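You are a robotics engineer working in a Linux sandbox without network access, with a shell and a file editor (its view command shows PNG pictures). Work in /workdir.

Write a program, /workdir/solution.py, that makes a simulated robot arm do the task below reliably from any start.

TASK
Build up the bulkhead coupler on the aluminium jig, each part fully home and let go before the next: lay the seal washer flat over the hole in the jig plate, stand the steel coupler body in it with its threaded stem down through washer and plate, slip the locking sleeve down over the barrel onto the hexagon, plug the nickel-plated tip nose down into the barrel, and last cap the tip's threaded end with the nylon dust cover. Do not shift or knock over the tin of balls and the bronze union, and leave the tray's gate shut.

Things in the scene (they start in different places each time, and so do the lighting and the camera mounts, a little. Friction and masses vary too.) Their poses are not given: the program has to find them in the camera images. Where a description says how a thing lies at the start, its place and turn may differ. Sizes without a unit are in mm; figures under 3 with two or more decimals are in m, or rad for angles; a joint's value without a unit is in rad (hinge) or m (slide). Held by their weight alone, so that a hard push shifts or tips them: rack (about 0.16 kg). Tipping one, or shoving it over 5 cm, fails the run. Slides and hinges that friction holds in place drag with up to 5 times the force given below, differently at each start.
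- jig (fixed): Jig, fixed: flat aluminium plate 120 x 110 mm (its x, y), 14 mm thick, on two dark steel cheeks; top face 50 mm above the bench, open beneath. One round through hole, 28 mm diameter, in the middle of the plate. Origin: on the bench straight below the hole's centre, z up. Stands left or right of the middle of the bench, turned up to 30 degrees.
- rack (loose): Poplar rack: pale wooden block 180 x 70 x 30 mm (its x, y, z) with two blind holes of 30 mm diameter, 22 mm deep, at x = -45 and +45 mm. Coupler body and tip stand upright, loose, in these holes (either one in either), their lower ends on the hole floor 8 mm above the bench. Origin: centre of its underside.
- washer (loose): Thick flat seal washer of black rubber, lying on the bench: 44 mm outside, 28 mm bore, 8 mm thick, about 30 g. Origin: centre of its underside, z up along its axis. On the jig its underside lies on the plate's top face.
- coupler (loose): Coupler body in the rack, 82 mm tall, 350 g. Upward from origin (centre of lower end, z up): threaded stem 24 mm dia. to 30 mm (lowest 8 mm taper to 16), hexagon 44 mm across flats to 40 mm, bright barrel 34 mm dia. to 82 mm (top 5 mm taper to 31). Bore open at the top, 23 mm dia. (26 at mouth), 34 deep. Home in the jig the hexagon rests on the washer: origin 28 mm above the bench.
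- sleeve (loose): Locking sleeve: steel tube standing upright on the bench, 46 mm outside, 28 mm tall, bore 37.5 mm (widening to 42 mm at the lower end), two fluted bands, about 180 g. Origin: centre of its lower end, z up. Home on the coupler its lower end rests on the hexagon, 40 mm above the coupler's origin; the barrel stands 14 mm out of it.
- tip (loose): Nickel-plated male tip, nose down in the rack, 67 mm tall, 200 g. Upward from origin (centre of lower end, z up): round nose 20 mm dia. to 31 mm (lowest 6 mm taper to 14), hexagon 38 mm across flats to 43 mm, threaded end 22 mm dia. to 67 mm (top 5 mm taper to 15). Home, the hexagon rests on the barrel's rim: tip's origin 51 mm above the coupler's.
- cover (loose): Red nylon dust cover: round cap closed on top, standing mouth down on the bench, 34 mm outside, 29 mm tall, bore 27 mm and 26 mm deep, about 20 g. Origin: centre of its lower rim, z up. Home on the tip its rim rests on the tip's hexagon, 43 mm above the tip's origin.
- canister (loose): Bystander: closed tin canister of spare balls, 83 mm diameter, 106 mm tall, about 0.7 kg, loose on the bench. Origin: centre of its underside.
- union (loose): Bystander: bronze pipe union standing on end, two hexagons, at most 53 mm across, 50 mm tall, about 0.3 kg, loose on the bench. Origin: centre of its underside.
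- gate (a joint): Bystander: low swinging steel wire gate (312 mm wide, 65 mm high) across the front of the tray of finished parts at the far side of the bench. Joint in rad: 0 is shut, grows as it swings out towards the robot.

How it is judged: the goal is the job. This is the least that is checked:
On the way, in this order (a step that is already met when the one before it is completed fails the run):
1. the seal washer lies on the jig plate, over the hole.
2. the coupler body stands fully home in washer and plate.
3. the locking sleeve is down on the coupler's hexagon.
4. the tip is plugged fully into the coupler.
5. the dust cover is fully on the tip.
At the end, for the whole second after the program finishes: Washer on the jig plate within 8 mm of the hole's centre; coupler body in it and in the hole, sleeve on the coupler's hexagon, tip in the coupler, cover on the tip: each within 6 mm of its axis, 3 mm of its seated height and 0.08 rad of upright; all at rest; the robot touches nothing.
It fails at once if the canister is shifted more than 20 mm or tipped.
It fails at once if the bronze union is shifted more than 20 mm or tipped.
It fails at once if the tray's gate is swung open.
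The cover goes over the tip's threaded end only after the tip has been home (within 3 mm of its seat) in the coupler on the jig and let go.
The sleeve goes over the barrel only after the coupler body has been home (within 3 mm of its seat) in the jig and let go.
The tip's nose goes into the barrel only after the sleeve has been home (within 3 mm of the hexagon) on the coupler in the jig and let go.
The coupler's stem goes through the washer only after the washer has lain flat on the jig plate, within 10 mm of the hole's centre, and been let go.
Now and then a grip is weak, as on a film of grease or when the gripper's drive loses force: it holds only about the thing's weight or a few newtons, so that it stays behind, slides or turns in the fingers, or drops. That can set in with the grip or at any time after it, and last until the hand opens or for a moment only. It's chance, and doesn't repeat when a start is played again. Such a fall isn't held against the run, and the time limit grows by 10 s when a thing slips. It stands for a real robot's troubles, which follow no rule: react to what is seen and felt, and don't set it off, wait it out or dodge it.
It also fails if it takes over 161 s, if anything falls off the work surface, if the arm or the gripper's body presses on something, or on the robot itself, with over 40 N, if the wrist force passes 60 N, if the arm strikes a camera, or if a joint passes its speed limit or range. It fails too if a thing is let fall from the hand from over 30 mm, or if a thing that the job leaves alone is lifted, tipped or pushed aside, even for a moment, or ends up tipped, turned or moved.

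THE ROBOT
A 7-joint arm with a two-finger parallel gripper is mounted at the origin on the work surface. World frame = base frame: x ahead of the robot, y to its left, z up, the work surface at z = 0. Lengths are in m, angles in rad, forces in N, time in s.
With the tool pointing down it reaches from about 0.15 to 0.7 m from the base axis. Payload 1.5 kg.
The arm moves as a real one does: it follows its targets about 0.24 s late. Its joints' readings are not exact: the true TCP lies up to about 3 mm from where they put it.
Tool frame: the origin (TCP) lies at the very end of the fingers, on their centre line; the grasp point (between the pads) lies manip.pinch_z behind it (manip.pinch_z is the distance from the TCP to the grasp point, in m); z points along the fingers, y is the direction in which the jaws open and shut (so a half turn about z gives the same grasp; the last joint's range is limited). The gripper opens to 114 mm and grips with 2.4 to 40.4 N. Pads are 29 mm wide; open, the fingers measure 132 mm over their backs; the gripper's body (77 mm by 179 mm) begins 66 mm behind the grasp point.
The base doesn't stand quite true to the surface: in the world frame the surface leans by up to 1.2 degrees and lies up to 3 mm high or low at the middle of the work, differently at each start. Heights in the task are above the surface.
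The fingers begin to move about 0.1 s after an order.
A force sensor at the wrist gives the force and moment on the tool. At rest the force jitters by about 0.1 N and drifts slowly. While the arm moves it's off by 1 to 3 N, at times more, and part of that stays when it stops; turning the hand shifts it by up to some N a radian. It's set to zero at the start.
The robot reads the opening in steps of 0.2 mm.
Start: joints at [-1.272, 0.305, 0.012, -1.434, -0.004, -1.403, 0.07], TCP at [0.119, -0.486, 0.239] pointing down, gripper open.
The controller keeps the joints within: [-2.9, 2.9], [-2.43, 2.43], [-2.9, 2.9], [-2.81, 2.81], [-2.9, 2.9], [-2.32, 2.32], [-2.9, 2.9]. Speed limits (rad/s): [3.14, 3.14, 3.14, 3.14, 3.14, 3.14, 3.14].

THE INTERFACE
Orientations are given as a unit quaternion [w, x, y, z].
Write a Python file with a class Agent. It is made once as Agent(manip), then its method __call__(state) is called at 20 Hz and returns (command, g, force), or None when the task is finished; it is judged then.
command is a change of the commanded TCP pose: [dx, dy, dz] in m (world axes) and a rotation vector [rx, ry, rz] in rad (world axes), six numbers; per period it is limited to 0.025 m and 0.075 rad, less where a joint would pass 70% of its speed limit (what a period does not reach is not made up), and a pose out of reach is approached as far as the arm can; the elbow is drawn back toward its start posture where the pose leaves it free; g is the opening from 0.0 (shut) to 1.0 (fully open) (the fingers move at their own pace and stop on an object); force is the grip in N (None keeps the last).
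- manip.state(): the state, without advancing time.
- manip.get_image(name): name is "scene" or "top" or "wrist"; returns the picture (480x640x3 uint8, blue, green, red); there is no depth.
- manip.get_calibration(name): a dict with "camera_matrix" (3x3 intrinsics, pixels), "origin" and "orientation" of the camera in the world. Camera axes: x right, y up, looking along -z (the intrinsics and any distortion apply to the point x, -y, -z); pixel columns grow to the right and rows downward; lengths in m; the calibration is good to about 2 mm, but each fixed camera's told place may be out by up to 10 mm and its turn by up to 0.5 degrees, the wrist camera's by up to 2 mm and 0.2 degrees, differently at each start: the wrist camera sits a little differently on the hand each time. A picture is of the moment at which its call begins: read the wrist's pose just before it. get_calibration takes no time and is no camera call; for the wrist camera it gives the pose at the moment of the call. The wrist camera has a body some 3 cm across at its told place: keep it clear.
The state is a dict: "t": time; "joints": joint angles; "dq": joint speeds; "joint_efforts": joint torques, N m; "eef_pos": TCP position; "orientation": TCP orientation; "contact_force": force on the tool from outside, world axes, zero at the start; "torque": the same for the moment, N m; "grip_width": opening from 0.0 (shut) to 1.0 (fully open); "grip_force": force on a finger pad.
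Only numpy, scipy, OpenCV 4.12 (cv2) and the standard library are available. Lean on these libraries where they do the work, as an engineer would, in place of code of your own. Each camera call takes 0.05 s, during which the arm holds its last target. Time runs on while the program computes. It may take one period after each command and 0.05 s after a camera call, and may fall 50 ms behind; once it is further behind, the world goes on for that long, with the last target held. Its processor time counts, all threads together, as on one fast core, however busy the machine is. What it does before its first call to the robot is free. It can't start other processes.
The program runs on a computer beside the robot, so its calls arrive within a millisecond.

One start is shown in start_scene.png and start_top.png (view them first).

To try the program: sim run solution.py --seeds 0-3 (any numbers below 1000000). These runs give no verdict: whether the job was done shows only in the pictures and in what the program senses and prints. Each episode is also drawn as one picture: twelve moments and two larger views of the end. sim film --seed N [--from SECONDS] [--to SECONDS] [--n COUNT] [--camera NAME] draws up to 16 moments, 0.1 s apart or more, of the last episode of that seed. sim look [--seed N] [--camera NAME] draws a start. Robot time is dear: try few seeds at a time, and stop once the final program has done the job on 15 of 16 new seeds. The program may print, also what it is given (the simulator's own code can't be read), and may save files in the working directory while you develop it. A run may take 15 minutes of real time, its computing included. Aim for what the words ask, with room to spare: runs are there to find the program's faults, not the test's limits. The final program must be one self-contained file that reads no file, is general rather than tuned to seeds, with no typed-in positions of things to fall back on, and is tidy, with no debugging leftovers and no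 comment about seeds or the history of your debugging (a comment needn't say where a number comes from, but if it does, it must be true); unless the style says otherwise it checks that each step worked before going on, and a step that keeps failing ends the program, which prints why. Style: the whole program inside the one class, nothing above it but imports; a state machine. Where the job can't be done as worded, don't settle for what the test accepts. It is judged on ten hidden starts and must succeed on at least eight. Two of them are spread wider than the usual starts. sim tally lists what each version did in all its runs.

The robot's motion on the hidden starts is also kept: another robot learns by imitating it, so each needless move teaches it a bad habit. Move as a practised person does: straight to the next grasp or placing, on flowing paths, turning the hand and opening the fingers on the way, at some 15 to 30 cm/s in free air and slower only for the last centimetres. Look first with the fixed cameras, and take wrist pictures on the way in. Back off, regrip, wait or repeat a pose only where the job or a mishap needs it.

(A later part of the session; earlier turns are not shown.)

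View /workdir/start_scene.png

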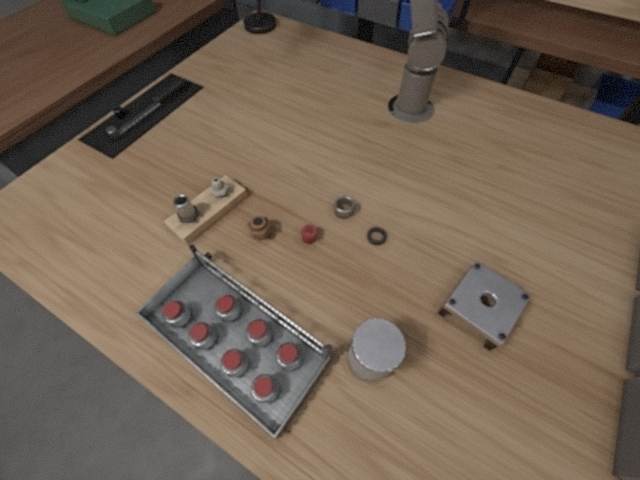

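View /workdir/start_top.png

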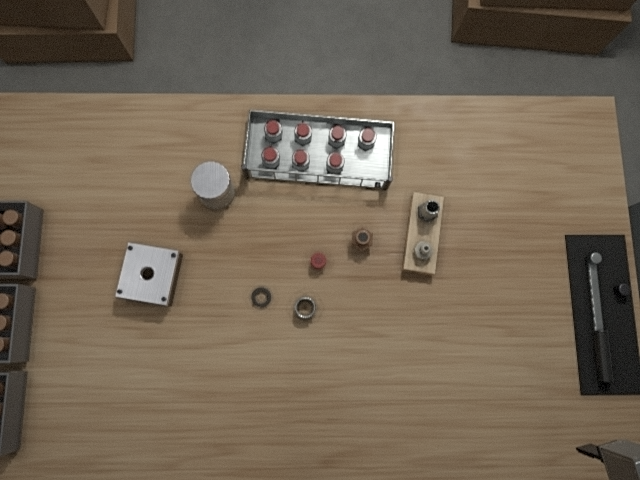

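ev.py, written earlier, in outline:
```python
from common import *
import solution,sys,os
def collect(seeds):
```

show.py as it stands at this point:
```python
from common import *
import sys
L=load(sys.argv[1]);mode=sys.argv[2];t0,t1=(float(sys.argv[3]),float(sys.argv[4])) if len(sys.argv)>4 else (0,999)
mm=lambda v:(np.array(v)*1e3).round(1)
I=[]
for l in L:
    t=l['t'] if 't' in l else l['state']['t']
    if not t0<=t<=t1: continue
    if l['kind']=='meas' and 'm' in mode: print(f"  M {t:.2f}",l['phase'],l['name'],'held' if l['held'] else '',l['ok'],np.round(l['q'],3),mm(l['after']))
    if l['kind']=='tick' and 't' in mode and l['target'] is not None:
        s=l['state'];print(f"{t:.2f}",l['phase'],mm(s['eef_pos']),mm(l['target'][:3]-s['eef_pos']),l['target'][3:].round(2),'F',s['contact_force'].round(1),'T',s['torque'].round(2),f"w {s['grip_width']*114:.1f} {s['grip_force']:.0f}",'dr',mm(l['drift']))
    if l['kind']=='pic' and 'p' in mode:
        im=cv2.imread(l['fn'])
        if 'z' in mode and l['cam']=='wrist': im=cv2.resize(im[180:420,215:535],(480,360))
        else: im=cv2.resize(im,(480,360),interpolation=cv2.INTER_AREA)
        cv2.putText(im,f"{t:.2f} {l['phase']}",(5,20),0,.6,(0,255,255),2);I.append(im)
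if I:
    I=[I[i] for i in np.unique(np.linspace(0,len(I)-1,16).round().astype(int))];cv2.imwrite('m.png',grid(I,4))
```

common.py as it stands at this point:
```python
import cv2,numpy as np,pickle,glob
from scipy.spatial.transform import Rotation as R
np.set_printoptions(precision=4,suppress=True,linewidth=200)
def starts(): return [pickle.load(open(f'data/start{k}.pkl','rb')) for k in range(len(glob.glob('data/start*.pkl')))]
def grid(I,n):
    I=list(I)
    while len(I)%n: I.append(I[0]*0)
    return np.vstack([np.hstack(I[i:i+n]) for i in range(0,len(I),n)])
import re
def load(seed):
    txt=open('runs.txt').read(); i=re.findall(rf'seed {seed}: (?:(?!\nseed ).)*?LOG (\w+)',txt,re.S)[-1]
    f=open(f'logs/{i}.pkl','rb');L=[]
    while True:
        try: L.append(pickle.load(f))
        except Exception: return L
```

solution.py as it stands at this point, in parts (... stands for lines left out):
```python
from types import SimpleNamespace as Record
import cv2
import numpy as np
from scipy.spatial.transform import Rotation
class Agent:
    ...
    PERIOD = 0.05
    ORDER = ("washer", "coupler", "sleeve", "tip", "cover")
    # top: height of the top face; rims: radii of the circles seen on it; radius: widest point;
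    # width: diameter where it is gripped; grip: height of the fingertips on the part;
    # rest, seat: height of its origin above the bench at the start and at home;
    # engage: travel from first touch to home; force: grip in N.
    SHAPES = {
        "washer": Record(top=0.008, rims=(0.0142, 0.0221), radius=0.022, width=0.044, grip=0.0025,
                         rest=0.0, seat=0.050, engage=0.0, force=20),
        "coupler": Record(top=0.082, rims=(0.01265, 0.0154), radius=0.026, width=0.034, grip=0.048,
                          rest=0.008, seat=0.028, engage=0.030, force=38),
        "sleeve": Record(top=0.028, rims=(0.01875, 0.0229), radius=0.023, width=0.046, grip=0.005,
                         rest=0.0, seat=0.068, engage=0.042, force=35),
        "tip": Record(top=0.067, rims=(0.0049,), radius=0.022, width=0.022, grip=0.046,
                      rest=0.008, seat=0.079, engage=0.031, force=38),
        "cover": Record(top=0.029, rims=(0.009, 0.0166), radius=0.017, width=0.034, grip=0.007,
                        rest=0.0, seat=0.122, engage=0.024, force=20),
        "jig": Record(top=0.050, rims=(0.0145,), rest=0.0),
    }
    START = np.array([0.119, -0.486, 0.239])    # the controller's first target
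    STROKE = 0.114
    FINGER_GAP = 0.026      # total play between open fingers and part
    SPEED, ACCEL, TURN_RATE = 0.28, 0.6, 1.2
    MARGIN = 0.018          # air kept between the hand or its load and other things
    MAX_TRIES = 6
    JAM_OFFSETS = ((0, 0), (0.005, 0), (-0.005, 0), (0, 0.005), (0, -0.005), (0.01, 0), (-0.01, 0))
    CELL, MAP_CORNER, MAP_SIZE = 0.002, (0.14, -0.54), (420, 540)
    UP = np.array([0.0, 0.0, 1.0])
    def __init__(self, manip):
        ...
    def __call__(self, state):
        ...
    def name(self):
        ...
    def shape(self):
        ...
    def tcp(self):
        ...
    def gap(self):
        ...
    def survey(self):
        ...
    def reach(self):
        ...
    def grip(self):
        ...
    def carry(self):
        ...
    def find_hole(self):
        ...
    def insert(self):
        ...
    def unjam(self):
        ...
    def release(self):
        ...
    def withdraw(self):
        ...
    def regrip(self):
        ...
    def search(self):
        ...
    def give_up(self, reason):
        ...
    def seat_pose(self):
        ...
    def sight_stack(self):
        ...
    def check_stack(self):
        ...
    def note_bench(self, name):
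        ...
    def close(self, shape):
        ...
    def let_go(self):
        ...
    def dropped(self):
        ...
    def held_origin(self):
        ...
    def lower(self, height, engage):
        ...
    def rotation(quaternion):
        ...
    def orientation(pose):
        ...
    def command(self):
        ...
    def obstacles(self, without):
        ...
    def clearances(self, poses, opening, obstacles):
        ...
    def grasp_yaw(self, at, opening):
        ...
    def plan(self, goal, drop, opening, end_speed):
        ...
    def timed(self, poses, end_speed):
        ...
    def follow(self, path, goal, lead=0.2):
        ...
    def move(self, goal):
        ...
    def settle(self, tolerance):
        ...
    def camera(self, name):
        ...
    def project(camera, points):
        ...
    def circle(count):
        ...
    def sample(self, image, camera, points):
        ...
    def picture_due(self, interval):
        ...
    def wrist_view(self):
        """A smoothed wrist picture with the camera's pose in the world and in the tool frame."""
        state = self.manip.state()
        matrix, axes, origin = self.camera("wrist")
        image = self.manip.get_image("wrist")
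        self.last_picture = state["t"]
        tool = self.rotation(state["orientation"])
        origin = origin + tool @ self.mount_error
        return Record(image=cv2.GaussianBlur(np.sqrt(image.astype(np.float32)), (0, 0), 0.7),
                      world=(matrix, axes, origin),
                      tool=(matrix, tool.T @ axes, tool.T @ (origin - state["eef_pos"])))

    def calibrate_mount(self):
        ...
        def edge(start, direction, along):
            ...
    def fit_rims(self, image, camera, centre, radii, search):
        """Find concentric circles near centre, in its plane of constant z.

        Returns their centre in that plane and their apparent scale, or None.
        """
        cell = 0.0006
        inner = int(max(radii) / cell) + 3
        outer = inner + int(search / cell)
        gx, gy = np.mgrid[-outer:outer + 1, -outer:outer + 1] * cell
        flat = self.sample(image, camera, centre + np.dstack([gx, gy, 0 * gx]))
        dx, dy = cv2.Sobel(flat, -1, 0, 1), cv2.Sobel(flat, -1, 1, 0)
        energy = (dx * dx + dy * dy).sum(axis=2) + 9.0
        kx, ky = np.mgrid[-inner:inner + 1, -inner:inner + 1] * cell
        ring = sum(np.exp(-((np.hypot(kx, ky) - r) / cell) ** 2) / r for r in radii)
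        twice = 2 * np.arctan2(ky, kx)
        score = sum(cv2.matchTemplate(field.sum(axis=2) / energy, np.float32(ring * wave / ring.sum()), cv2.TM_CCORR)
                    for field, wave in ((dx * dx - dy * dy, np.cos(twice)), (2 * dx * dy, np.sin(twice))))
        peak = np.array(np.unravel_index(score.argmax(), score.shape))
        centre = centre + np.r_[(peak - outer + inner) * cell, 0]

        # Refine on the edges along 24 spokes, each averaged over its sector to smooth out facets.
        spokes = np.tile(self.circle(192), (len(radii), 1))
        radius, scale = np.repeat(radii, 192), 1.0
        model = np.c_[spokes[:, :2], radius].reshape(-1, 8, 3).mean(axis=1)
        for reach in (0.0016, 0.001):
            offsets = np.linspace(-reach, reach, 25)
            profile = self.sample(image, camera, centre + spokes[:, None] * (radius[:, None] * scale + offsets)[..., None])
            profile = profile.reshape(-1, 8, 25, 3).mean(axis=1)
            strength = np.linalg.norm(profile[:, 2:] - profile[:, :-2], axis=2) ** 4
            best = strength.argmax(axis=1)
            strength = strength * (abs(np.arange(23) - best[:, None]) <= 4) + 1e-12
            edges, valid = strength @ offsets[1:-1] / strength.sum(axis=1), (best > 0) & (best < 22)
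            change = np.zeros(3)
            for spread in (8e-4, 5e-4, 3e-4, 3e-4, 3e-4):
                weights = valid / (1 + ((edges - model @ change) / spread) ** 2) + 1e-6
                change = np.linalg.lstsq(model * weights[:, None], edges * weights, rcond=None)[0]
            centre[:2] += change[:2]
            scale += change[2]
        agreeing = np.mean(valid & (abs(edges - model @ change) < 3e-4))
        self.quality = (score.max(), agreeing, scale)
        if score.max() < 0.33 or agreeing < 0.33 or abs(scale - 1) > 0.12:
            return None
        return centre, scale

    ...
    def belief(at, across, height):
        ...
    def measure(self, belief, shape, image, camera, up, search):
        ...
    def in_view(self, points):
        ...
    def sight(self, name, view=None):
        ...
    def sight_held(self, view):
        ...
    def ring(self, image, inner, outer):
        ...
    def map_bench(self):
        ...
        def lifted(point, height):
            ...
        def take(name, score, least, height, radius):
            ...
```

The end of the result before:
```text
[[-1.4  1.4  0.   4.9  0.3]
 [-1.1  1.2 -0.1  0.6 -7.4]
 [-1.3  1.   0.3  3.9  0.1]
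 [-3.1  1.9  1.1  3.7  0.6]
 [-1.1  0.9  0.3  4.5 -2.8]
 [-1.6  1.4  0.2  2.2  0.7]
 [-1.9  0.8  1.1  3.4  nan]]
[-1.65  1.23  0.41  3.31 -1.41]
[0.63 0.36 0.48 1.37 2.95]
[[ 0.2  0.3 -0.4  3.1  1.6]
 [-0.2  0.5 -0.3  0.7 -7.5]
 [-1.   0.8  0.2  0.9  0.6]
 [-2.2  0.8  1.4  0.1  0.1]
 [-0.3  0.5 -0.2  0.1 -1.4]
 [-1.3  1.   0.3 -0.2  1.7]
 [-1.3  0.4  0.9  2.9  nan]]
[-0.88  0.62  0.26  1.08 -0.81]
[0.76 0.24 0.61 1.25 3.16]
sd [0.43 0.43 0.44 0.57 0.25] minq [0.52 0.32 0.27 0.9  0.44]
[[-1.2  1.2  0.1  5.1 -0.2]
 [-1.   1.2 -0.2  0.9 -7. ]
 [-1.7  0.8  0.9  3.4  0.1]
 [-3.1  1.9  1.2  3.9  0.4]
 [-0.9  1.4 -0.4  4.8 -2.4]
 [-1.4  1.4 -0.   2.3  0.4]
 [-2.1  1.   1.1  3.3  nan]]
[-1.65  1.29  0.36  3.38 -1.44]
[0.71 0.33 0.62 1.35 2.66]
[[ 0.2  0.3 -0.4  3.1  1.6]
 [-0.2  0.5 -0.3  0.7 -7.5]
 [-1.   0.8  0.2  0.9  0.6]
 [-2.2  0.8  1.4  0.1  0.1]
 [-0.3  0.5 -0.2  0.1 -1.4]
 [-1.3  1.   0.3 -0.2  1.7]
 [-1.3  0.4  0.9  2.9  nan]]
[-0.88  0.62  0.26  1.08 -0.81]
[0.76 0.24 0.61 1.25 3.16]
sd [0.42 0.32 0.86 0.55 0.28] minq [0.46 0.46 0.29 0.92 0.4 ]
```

```bash
cd /workdir; cat > ev2.py <<'E'
from ev import *
a=A(None);I=[];n=sys.argv[1];sh=A.SHAPES[n];Rr=[]
for sd,zc,M in collect(range(1,9)):
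    for l,p in M:
        if l['name']!=n or l['phase']=='insert': continue
        im=prep(p['fn']);c=l['after']+[0,0,sh.top*(-1 if l['held'] else 1)]
        f=a.fit_rims(im,l['cam'],c,sh.rims,.008);q=a.quality
        Rr.append((q[1],q,sd,l,p,c))
Rr.sort(key=lambda r:r[0]);print(np.percentile([r[0] for r in Rr],[0,5,25,50]),np.percentile([r[1][0] for r in Rr],[0,5,25,50]))
for _,q,sd,l,p,c in Rr[:16]:
    r=np.linspace(min(sh.rims)-.004,max(sh.rims)+.004,120)
    im=a.sample(cv2.imread(p['fn']),l['cam'],c+r[:,None,None]*a.circle(480)[None]);
    for x in sh.rims: im[np.abs(r-x).argmin(),::8]=(0,255,0)
    cv2.putText(im,f"{sd} {l['t']:.1f} {np.round(q,2)}",(3,12),0,.45,(0,255,255),1);I.append(cv2.resize(im,None,fx=2,fy=1.5))
cv2.imwrite('m.png',grid(I,2))
E
python3 ev2.py sleeve; python3 show.py 3 mt 40.2 41.2
```

View /workdir/m.png

```text
[0.25   0.3125 0.3958 0.4792] [0.443  0.4567 0.5304 0.6057]
40.21 insert [ 522.3 -227.1  128.8] [ 0.1 -0.  -5.1] [-0.26  0.  ] F [-0.6 -0.  -0.9] T [ 0.02 -0.   -0.  ] w 33.0 18 dr [ 0.3  0.4 -0.5]
40.26 insert [ 522.3 -227.2  127.8] [ 0.1  0.  -4.7] [-0.26  0.  ] F [-0.5  0.7 -0.9] T [ 0.03 -0.   -0.  ] w 33.0 18 dr [ 0.3  0.4 -0.5]
40.31 insert [ 522.3 -227.2  127. ] [ 0.   0.  -4.7] [-0.26  0.  ] F [-0.6  0.2  0.7] T [0.08 0.01 0.  ] w 33.0 18 dr [ 0.3  0.4 -0.5]
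40.36 insert [ 522.3 -227.2  126.7] [ 0.  0. -5.] [-0.26  0.  ] F [-0.7  0.2  1.1] T [ 0.08  0.02 -0.  ] w 33.0 18 dr [ 0.3  0.4 -0.5]
40.41 insert [ 522.4 -227.2  126. ] [-0.1  0.1 -5. ] [-0.26  0.  ] F [-0.6  0.3  1.1] T [0.08 0.01 0.01] w 33.0 18 dr [ 0.3  0.4 -0.5]
40.46 insert [ 522.5 -227.2  125.1] [-0.1  0.1 -4.9] [-0.26  0.  ] F [-0.5  0.1  1. ] T [0.09 0.01 0.  ] w 33.0 18 dr [ 0.3  0.4 -0.5]
40.51 insert [ 522.5 -227.2  124.3] [-0.2  0.1 -4.7] [-0.26  0.  ] F [-0.5  0.1  1.3] T [ 0.08 -0.01 -0.01] w 33.0 18 dr [ 0.3  0.4 -0.5]
40.56 insert [ 522.5 -227.3  123.5] [-0.2  0.1 -4.6] [-0.26  0.  ] F [-1.  -0.1  1.2] T [ 0.06 -0.01  0.  ] w 33.0 18 dr [ 0.3  0.4 -0.5]
40.61 insert [ 522.6 -227.3  122.6] [-0.3  0.1 -4.5] [-0.26  0.  ] F [-1.2 -0.1  0.9] T [ 0.08 -0.    0.01] w 33.0 18 dr [ 0.3  0.4 -0.5]
40.66 insert [ 522.6 -227.3  121.8] [-0.3  0.1 -4.4] [-0.26  0.  ] F [-0.4  0.2  1.3] T [ 0.08  0.01 -0.02] w 33.0 18 dr [ 0.3  0.4 -0.5]
40.71 insert [ 522.6 -227.3  121. ] [-0.3  0.1 -4.3] [-0.26  0.  ] F [-0.8  0.1  1.2] T [ 0.06 -0.01  0.  ] w 33.0 18 dr [ 0.3  0.4 -0.5]
40.76 insert [ 522.6 -227.3  120.3] [-0.3  0.1  0. ] [-0.26  0.  ] F [-0.8  0.2  1.1] T [ 0.08 -0.01 -0.02] w 33.0 18 dr [ 0.3  0.4 -0.5]
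  M 40.81 insert cover held True [0.334 0.594 1.063] [-1.8 -0.1  0.2]
40.81 release [ 522.6 -227.3  119.5] [-0.3  0.1  0.8] [-0.26  0.  ] F [-0.5  0.4  1.3] T [ 0.06 -0.01  0.01] w 33.0 18 dr [ 0.3  0.4 -0.5]
40.91 release [ 522.5 -227.3  118.8] [-0.2  0.1  1.4] [-0.26  0.  ] F [-0.4  0.3  0.6] T [ 0.06 -0.03 -0.01] w 33.0 18 dr [ 0.3  0.4 -0.5]
40.96 release [ 522.5 -227.2  118.8] [-0.2  0.1  1.4] [-0.26  0.  ] F [-0.4  0.3  0.8] T [ 0.05 -0.03  0.01] w 33.0 18 dr [ 0.3  0.4 -0.5]
41.01 release [ 522.2 -227.1  118.6] [ 0.2 -0.   1.7] [-0.26  0.  ] F [-0.6  0.3 -0.7] T [0.02 0.   0.  ] w 35.5 0 dr [ 0.3  0.4 -0.5]
41.06 release [ 522.  -227.1  118.8] [ 0.3 -0.1  1.5] [-0.26  0.  ] F [-0.7  0.2 -0.2] T [ 0.03 -0.01 -0.  ] w 40.0 0 dr [ 0.3  0.4 -0.5]
  M 41.11 withdraw cover  True [0.538 0.552 1.003] [ 520.8 -226.5  119.3]
41.11 withdraw [ 521.8 -227.   118.6] [ 0.5 -0.1  3.7] [-0.26  0.  ] F [-0.6  0.1 -0.5] T [ 0.04  0.01 -0.01] w 45.2 0 dr [ 0.2  0.4 -0.6]
```

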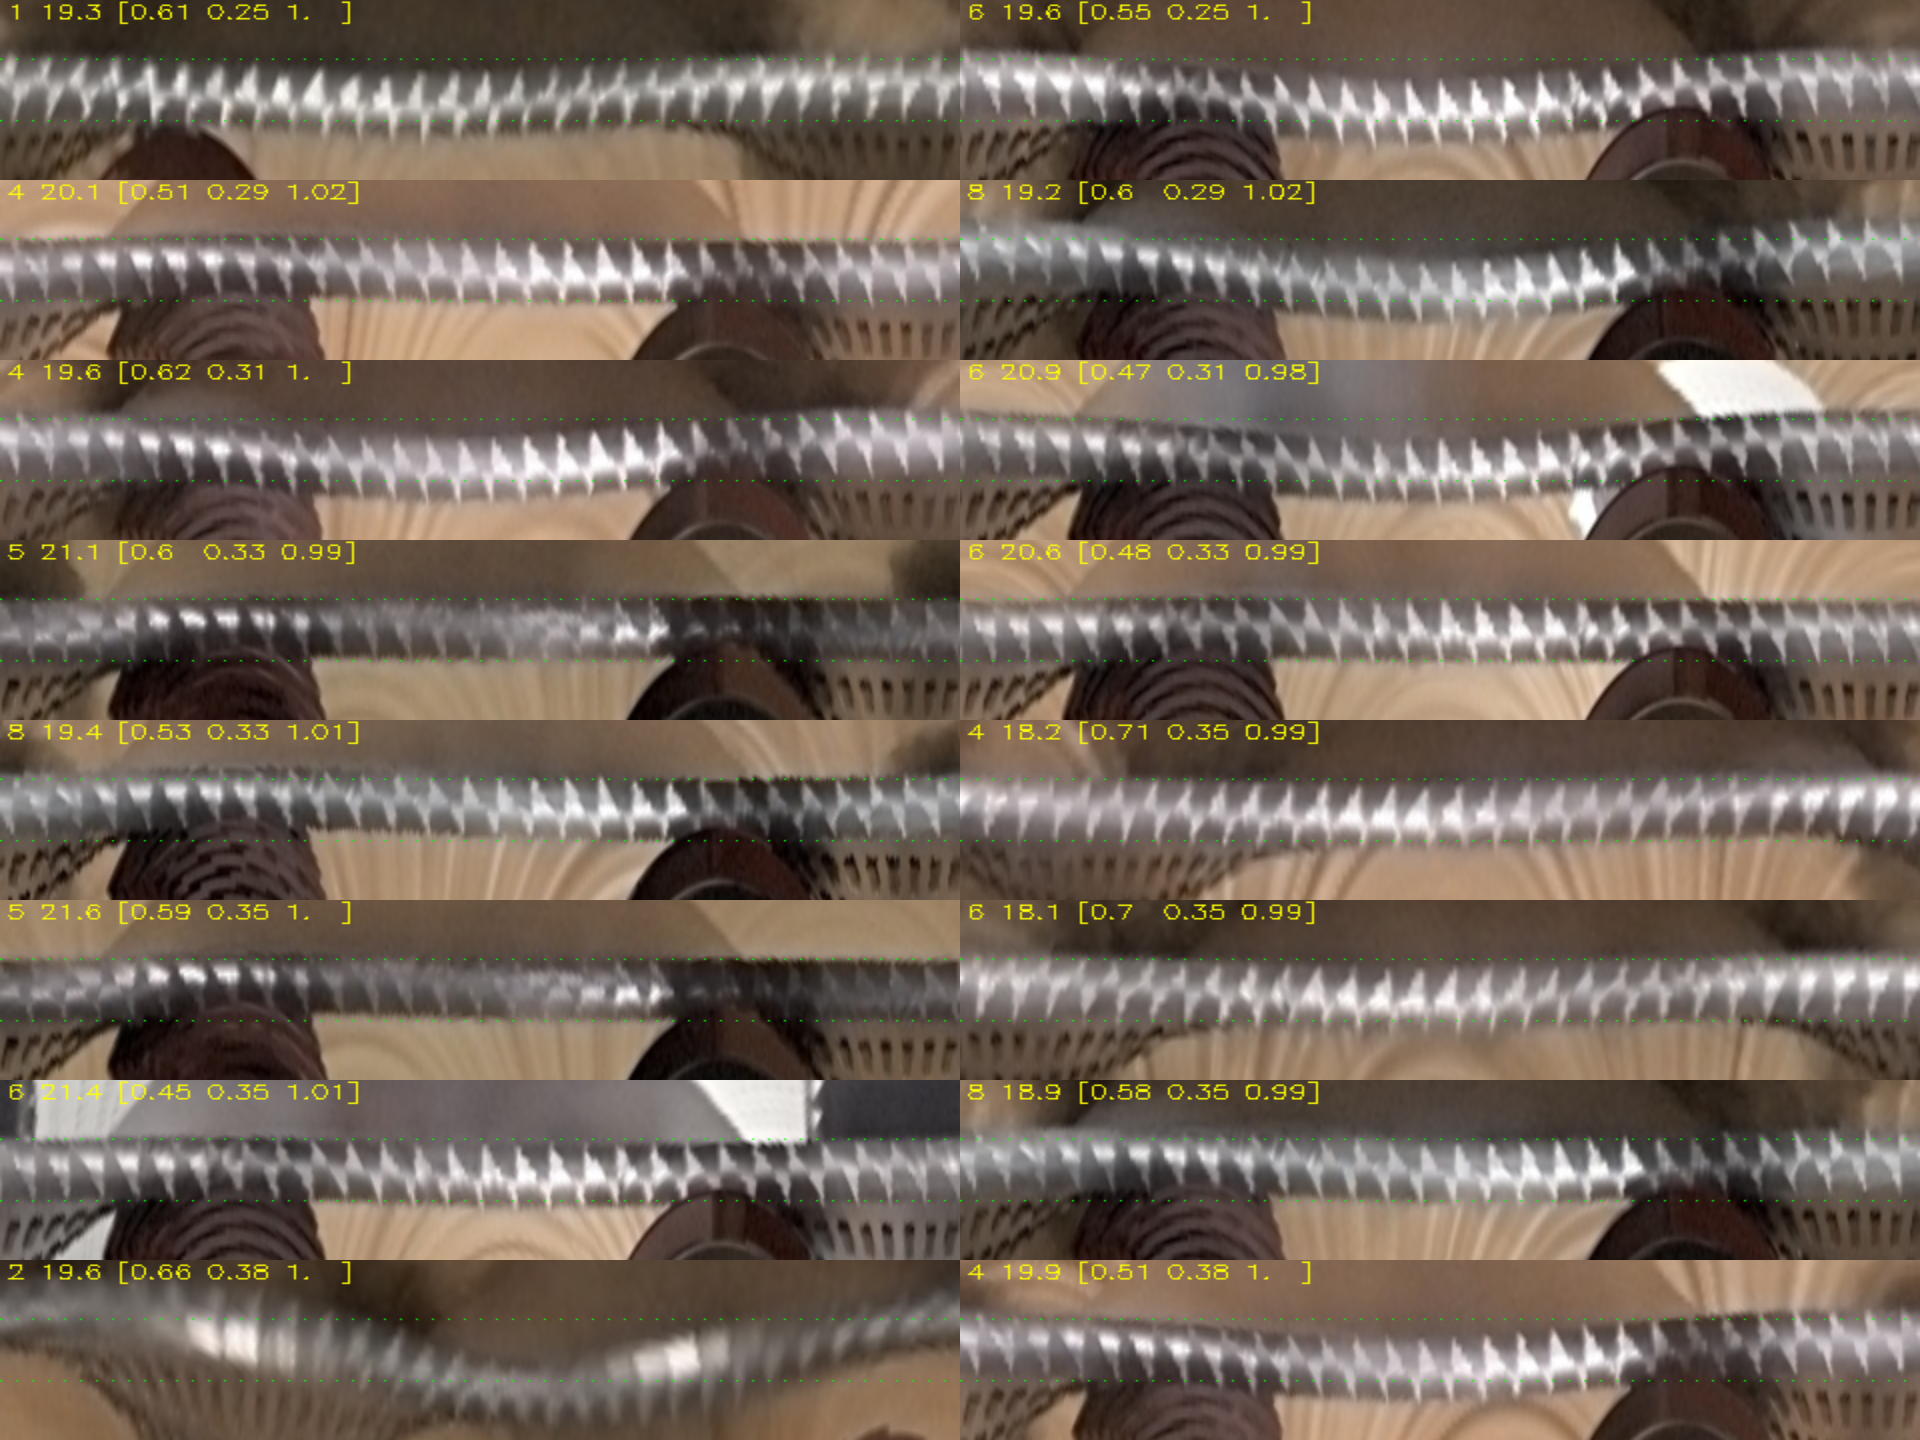

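```bash
cd /workdir; cat > ev3.py <<'E'
from ev import *
a=A(None);C=collect(range(2,9));cache={}
for gain in (0,2,4,7):
  Mx=np.eye(3,dtype=np.float32)+gain*(np.eye(3)-1/3)
  Mx=Mx.astype(np.float32)
  print('gain',gain)
  for n in A.ORDER+('jig',):
    sh=A.SHAPES[n];S=[];Q=[];Z=[];W=[]
    for sd,zc,M in C:
        P=[]
        for l,p in M:
            if l['name']!=n or l['phase']=='insert': continue
            if p['fn'] not in cache: cache[p['fn']]=prep(p['fn']).astype(np.float16)
            im=cv2.transform(cache[p['fn']].astype(np.float32),Mx)
            f=a.fit_rims(im,l['cam'],l['after']+[0,0,sh.top*(-1 if l['held'] else 1)],sh.rims,.008);Q.append(a.quality)
            if f and l['held']:
                o=l['cam'][2];ray=(f[0]-o);P.append([*(ray[:2]/ray[2]*.15),o[2]+ray[2]/f[1]+sh.top])
            elif f: W.append(f[1])
        if P:
            P=np.array(P);S.append(np.percentile(abs(P-np.median(P,0)),85,axis=0))
            if n in zc and sd not in(3,6): Z.append(zc[n]-sh.seat-np.median(P[:,2])-(zc['coupler']-.028-.0475))
    Q=np.array(Q);print(' ',n,'q',np.percentile(Q[:,1],[0,5,50]).round(2),'sc',np.percentile(Q[:,0],[0,5,50]).round(2),'dev',(np.mean(S,0)*1e3).round(2) if S else '','z',(np.round(Z,4)*1e3),'scale',np.round([np.mean(W),np.std(W)],3))
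E
python3 ev3.py
```

```text
gain 0
  washer q [0.44 0.55 0.71] sc [0.54 0.59 0.71] dev [0.17 0.1  0.62] z [-2.5 -2.5 -3.3 -2.2 -3.3] scale [0.998 0.005]
  coupler q [0.35 0.46 0.69] sc [0.42 0.5  0.62] dev [0.11 0.11 0.47] z [-0.   0.1  1.8  0.7 -0.2] scale [1.006 0.007]
  sleeve q [0.27 0.35 0.49] sc [0.44 0.46 0.61] dev [0.39 0.32 1.54] z [-1.2 -1.5  1.  -0.8 -0. ] scale [1.    0.006]
  tip q [0.46 0.83 1.  ] sc [0.17 0.8  0.86] dev [0.05 0.04 0.78] z [3.8 2.6 3.8 1.5 2.1] scale [1.008 0.022]
  cover q [0.4  0.48 0.58] sc [0.39 0.41 0.52] dev [0.23 0.17 0.95] z [ 1.7  0.6  0.2 -0.4] scale [1.003 0.006]
  jig q [0.54 0.56 0.67] sc [0.69 0.71 0.85] dev  z [] scale [0.997 0.008]
gain 2
  washer q [0.46 0.56 0.71] sc [0.63 0.7  0.8 ] dev [0.16 0.11 0.66] z [-2.6 -2.6 -3.3 -2.2 -3.3] scale [0.998 0.005]
  coupler q [0.35 0.46 0.7 ] sc [0.44 0.56 0.67] dev [0.1  0.12 0.38] z [ 0.   0.1  1.9  0.7 -0.1] scale [1.006 0.007]
  sleeve q [0.31 0.35 0.5 ] sc [0.5  0.57 0.72] dev [0.25 0.29 1.35] z [-1.3 -1.1  0.8 -0.8  0.8] scale [1.    0.005]
  tip q [0.42 0.83 1.  ] sc [0.19 0.81 0.87] dev [0.05 0.04 0.79] z [3.8 2.6 3.8 1.6 2.1] scale [1.008 0.023]
  cover q [0.33 0.46 0.58] sc [0.52 0.54 0.66] dev [0.29 0.15 0.9 ] z [ 0.8  0.7  0.  -1. ] scale [1.001 0.006]
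  jig q [0.58 0.58 0.71] sc [0.7  0.74 0.87] dev  z [] scale [0.997 0.009]
gain 4
  washer q [0.44 0.54 0.71] sc [0.66 0.72 0.85] dev [0.14 0.13 0.66] z [-2.9 -2.9 -3.3 -2.1 -3.3] scale [0.997 0.004]
  coupler q [0.35 0.46 0.71] sc [0.46 0.6  0.7 ] dev [0.11 0.15 0.5 ] z [-0.3  0.1  1.9  0.7 -0.2] scale [1.006 0.007]
  sleeve q [0.33 0.35 0.52] sc [0.55 0.62 0.8 ] dev [0.23 0.28 1.19] z [-1.4 -1.2  0.7 -1.   0.4] scale [0.999 0.005]
  tip q [0.38 0.83 1.  ] sc [0.19 0.82 0.88] dev [0.05 0.04 0.79] z [3.8 2.6 3.8 1.6 2. ] scale [1.008 0.023]
  cover q [0.31 0.38 0.52] sc [0.57 0.61 0.73] dev [0.3  0.26 1.97] z [ 1.7  0.3 -1.2 -4.2] scale [0.994 0.016]
  jig q [0.54 0.56 0.67] sc [0.71 0.77 0.89] dev  z [] scale [0.996 0.009]
gain 7
  washer q [0.38 0.48 0.65] sc [0.67 0.75 0.88] dev [0.16 0.23 1.02] z [-4.2 -3.  -3.4 -2.1 -3.8] scale [0.994 0.007]
  coupler q [0.35 0.46 0.69] sc [0.48 0.61 0.73] dev [0.11 0.13 0.69] z [-2.   0.4  1.9  0.9 -0.1] scale [1.006 0.006]
  sleeve q [0.33 0.38 0.51] sc [0.61 0.66 0.86] dev [0.16 0.22 1.03] z [-2.7 -1.1  1.1 -1.5  0.3] scale [0.998 0.005]
  tip q [0.38 0.81 1.  ] sc [0.19 0.8  0.88] dev [0.05 0.04 0.79] z [3.8 2.5 3.7 1.5 2.1] scale [1.01  0.019]
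  cover q [0.29 0.35 0.52] sc [0.62 0.65 0.78] dev [0.49 0.26 2.96] z [ 1.6 -0.9 -3.3 -3.5] scale [0.986 0.022]
  jig q [0.5  0.54 0.67] sc [0.72 0.78 0.92] dev  z [] scale [0.994 0.009]
```

```bash
cd /workdir; cat > kin.py <<'E'
from common import *
from scipy.optimize import least_squares
AX=np.array([[0,0,1],[0,1,0],[0,0,1],[0,-1,0],[0,0,1],[0,-1,0],[0,0,1.]])
def fk(q,P,ax=AX,R0=None,allp=False):
    q=np.atleast_2d(q);Rm=R.identity(len(q));p=np.zeros((len(q),3));ps=[]
    for i in range(7):
        p=p+Rm.apply(P[i]);ps.append(p);Rm=Rm*R.from_rotvec(q[:,i:i+1]*ax[i])
    p=p+Rm.apply(P[7])
    return (p,Rm*R0,ps) if allp else (p,Rm*R0)
if __name__=='__main__':
    S=[l['state'] for sd in (2,3,5,7) for l in load(sd) if l['kind']=='tick'][::8]
    q=np.array([s['joints'] for s in S]);p=np.array([s['eef_pos'] for s in S]);Ro=R.from_quat([s['orientation'] for s in S],scalar_first=True)
    print(q.min(0),q.max(0))
    _,Rm=fk(q,np.zeros((8,3)),R0=R.identity());d=Rm.inv()*Ro;R0=d.mean();print(R0.as_rotvec(),(d*R0.inv()).magnitude().max())
    f=lambda x:np.r_[(fk(q,x.reshape(8,3),R0=R0)[0]-p).ravel(),1e-4*x]
    r=least_squares(f,np.zeros(24));print(r.x.reshape(8,3),abs(r.fun).max());pickle.dump((r.x.reshape(8,3),R0),open('data/kin.pkl','wb'))
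E
python3 kin.py
```

```text
[-1.2701  0.0721 -0.2353 -1.962  -0.283  -1.4252 -1.5663] [ 0.7773  0.7902  0.4392 -1.0864  0.1029 -0.7422  1.845 ]
[0.     0.     3.1416] 7.986051368154876e-16
[[ 0.     -0.      0.101 ]
 [-0.      0.0288  0.101 ]
 [ 0.      0.0288  0.2192]
 [-0.     -0.0281  0.2192]
 [-0.     -0.0281  0.1859]
 [ 0.     -0.0174  0.1859]
 [-0.     -0.0173  0.1597]
 [-0.     -0.      0.1597]] 2.19195000521085e-05
```

```bash
cd /workdir; python3 - <<'E'
s=open('solution.py').read()
s=s.replace("rims=(0.0142, 0.0221)","rims=(0.0141, 0.02195)").replace("(0.01265, 0.0154)","(0.01274, 0.0155)").replace("rims=(0.0049,)","rims=(0.00497,)")
s=s.replace("image=cv2.GaussianBlur(np.sqrt(image.astype(np.float32)), (0, 0), 0.7),","image=cv2.GaussianBlur(cv2.transform(np.sqrt(np.float32(image)), self.VIVID), (0, 0), 0.7),")
s=s.replace("    UP = np","    VIVID = np.eye(3) + 2.5 * (np.eye(3) - 1 / 3)    # colour mix that stresses hue over brightness\n    UP = np")
s=s.replace("score.max() < 0.33 or agreeing < 0.33","score.max() < 0.4 or agreeing < 0.27")
open('solution.py','w').write(s)
E
cat > drop.py <<'E'

_A=Agent
class Agent(_A):
    def carry(s):
        g=super().carry(); t0=s.state['t']; d=np.random.default_rng().uniform(1.0,1.9)
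        while s.state['t']<t0+d:
            try: next(g)
            except StopIteration: break
            yield
        s.opening=s.STROKE
        for _ in range(4):
            try: next(g)
            except StopIteration: break
            yield
        return 'search'
    def reach(s):
        if s.step==0: s.step=1; s.things['jig'].views=1
        return (yield from super().reach())
    def search(s):
        s.opening=s.STROKE; s.held=None; at=s.tcp.copy()
        yield from s.move(np.r_[at[:2]+0.03*np.array([np.cos(s.target[3]),np.sin(s.target[3])])*-1,0.2,s.target[3:]])
        yield from s.settle(0.002)
        for _ in range(10): yield
        s.wrist_view(); yield
        s.manip.get_image('top')
        s.things[s.name].at=np.r_[at[:2],0.]
        if s.step==4: return 'finished'
        s.step+=1; return 'reach'
E
cat solution.py wrap.py drop.py > dev2.py; sim run dev2.py --seeds 10-12 | tee -a runs.txt
python3 -c "
from common import *
I=[cv2.imread(l['fn']) for sd in (10,11,12) for l in load(sd) if l['kind']=='pic' and l['phase']=='search' and l['cam']=='wrist']
cv2.imwrite('m.png',grid(I,3))"
```

View /workdir/m.png

```text
seed 10: ran (26.39 s, 0.24 s of it while the program computed)
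  peaks (forces smoothed over 0.04 s; joint_speed as a share of its limit): {'wrist_N': 4.06, 'joint_speed': 0.44}
  printed:
    LOG 27836_f425
     survey0@0.0 reach1@0.4 grip1@3.7 carry1@4.3 search1@5.6 reach2@7.7 grip2@9.9 carry2@10.5 search2@12.5 reach3@14.4 grip3@16.3 carry3@16.9 search3@18.4 reach4@20.1 grip4@21.9 carry4@22.5 search4@22.7 finished4@25.0
seed 11: ran (26.7 s, 0.25 s of it while the program computed)
  peaks (forces smoothed over 0.04 s; joint_speed as a share of its limit): {'wrist_N': 21.51, 'joint_speed': 0.24}
  printed:
    LOG 27836_02dd
     survey0@0.0 reach1@0.4 grip1@3.5 carry1@4.0 search1@5.8 reach2@7.8 grip2@9.7 carry2@10.3 search2@11.7 reach3@13.6 grip3@15.5 carry3@16.1 search3@18.2 reach4@19.9 grip4@21.4 carry4@22.1 search4@23.6 finished4@25.4
seed 12: ran (28.35 s, 0.25 s of it while the program computed)
  peaks (forces smoothed over 0.04 s; joint_speed as a share of its limit): {'wrist_N': 4.99, 'joint_speed': 0.27}
  printed:
    LOG 27836_4a13
     survey0@0.0 reach1@0.4 grip1@4.7 carry1@5.2 search1@7.0 reach2@9.1 grip2@11.2 carry2@11.8 search2@13.2 reach3@14.9 grip3@16.9 carry3@17.5 search3@19.5 reach4@21.2 grip4@23.4 carry4@24.0 search4@25.4 finished4@27.0
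seed 10 drawn, picture: /workdir/pics/film_41_10.png
seed 11 drawn, picture: /workdir/pics/film_41_11.png
seed 12 drawn, picture: /workdir/pics/film_41_12.png
3 run
```

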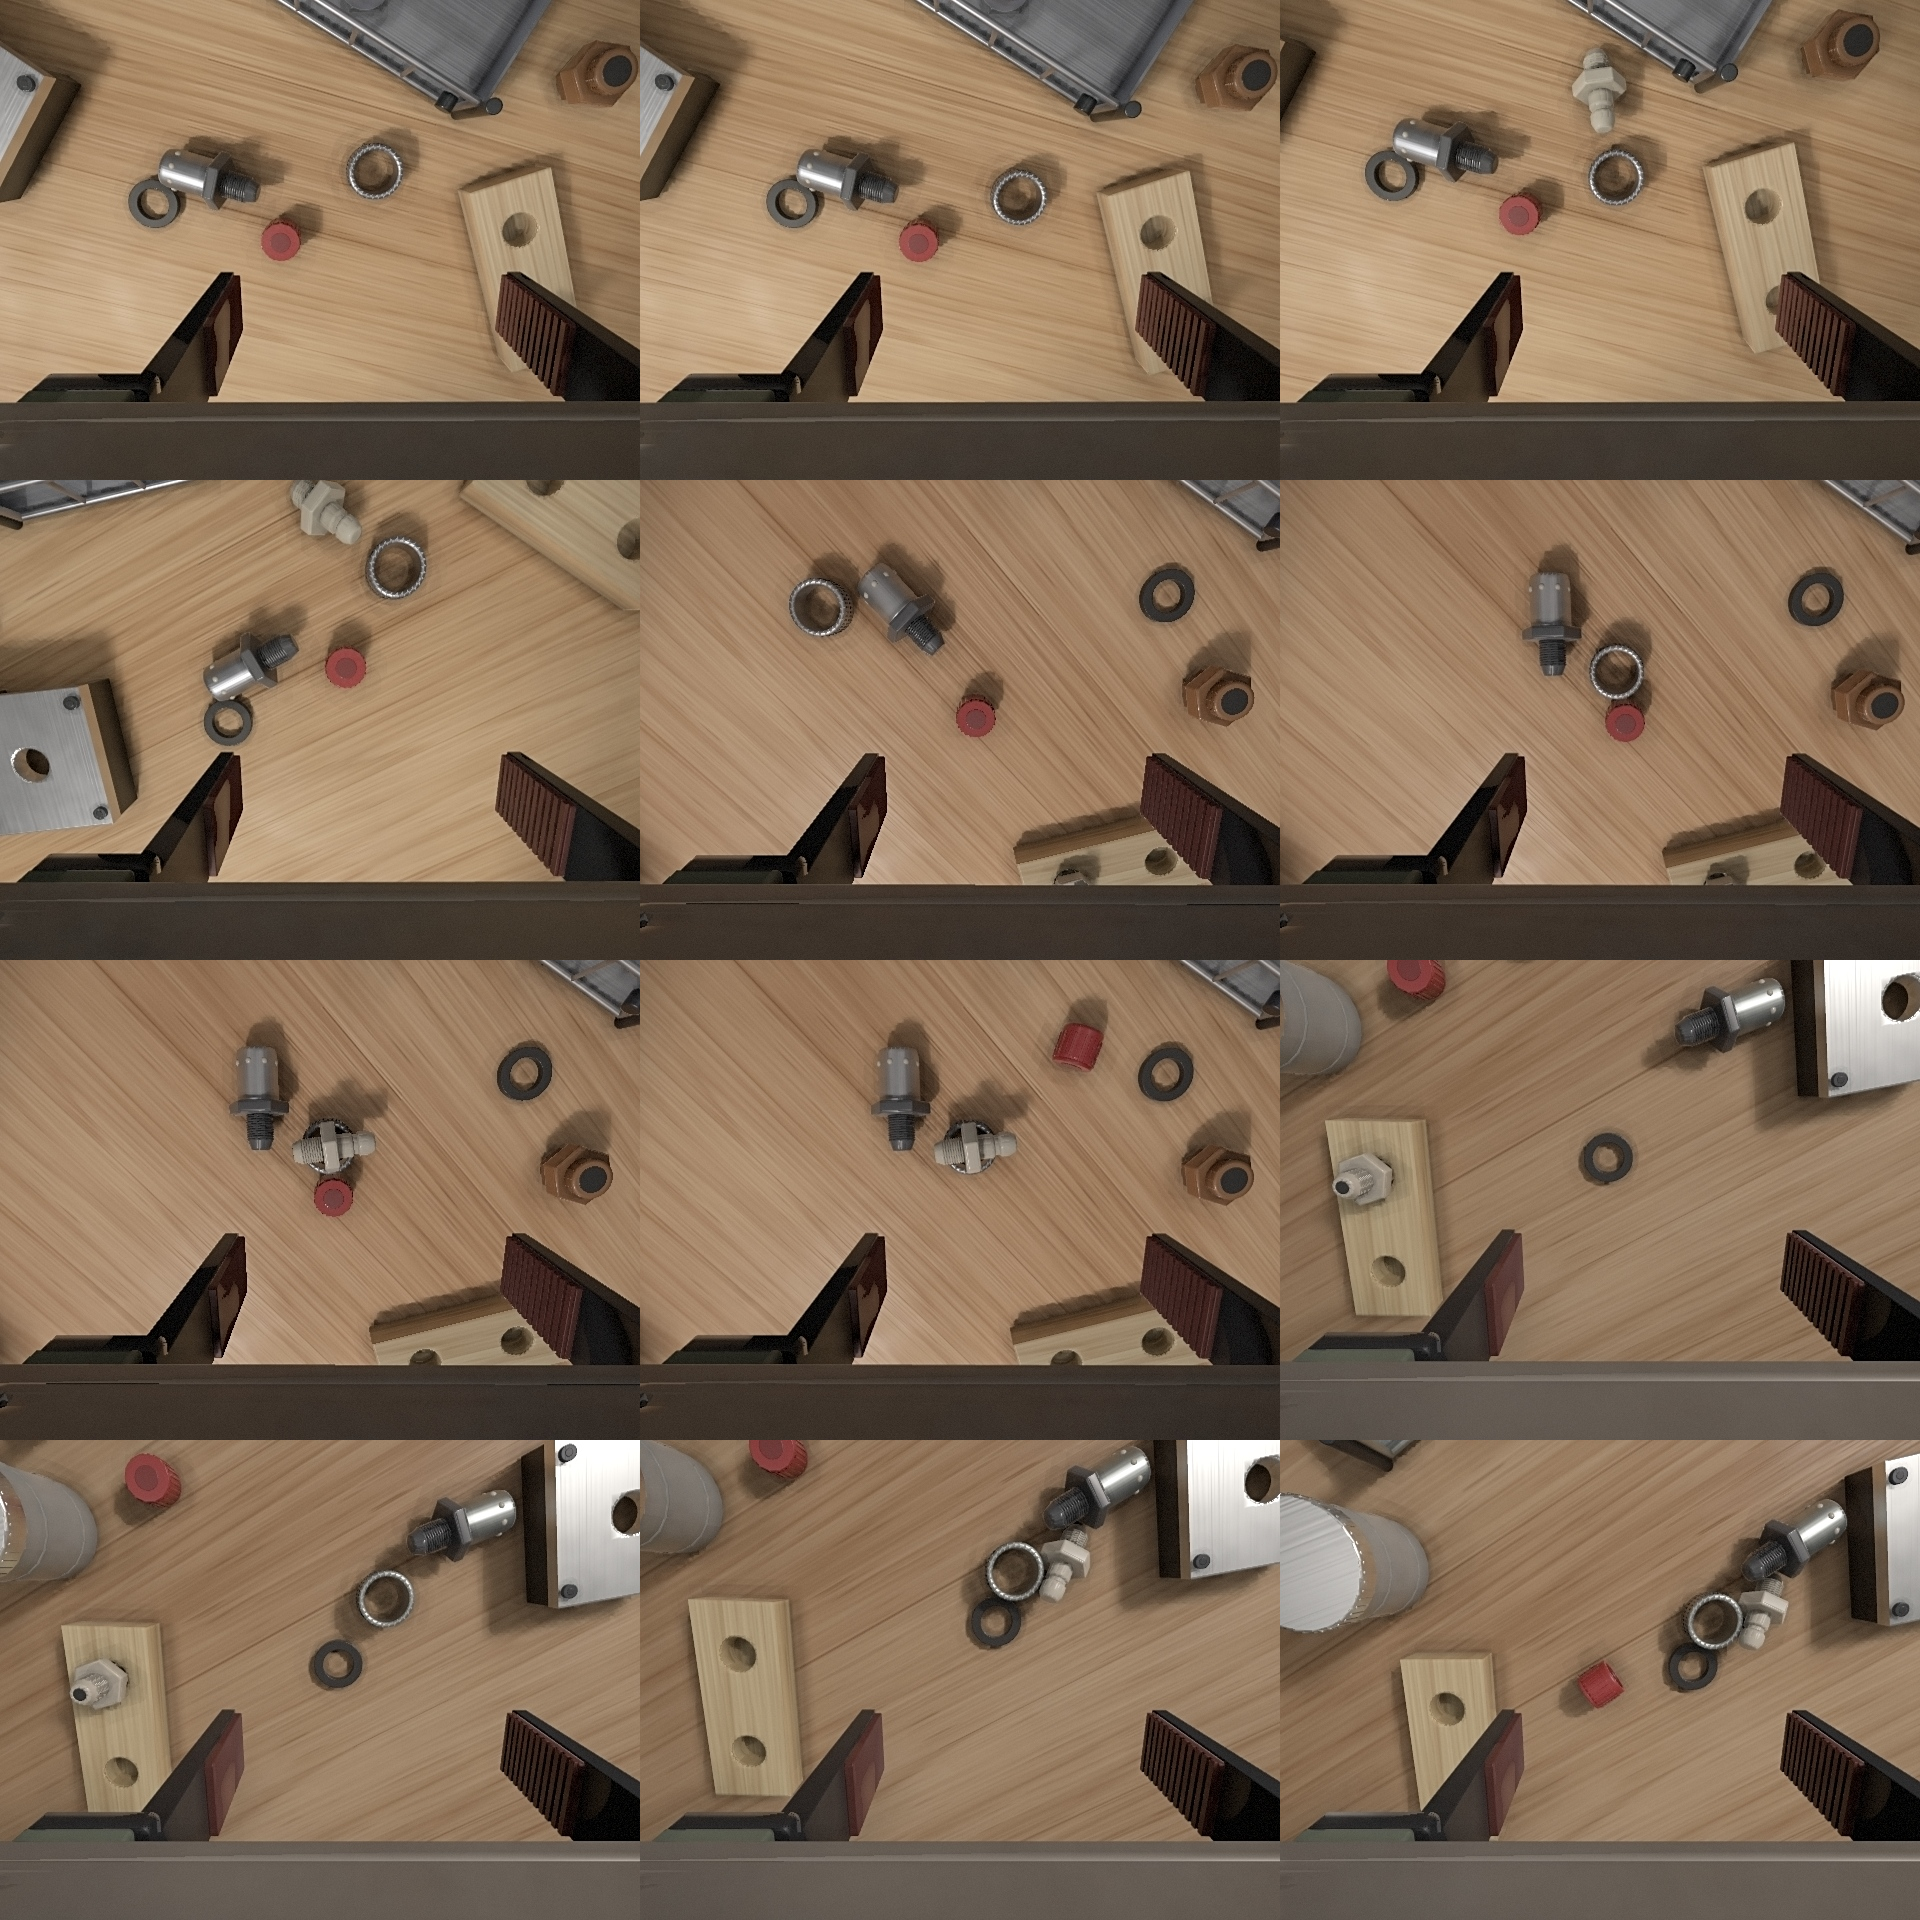

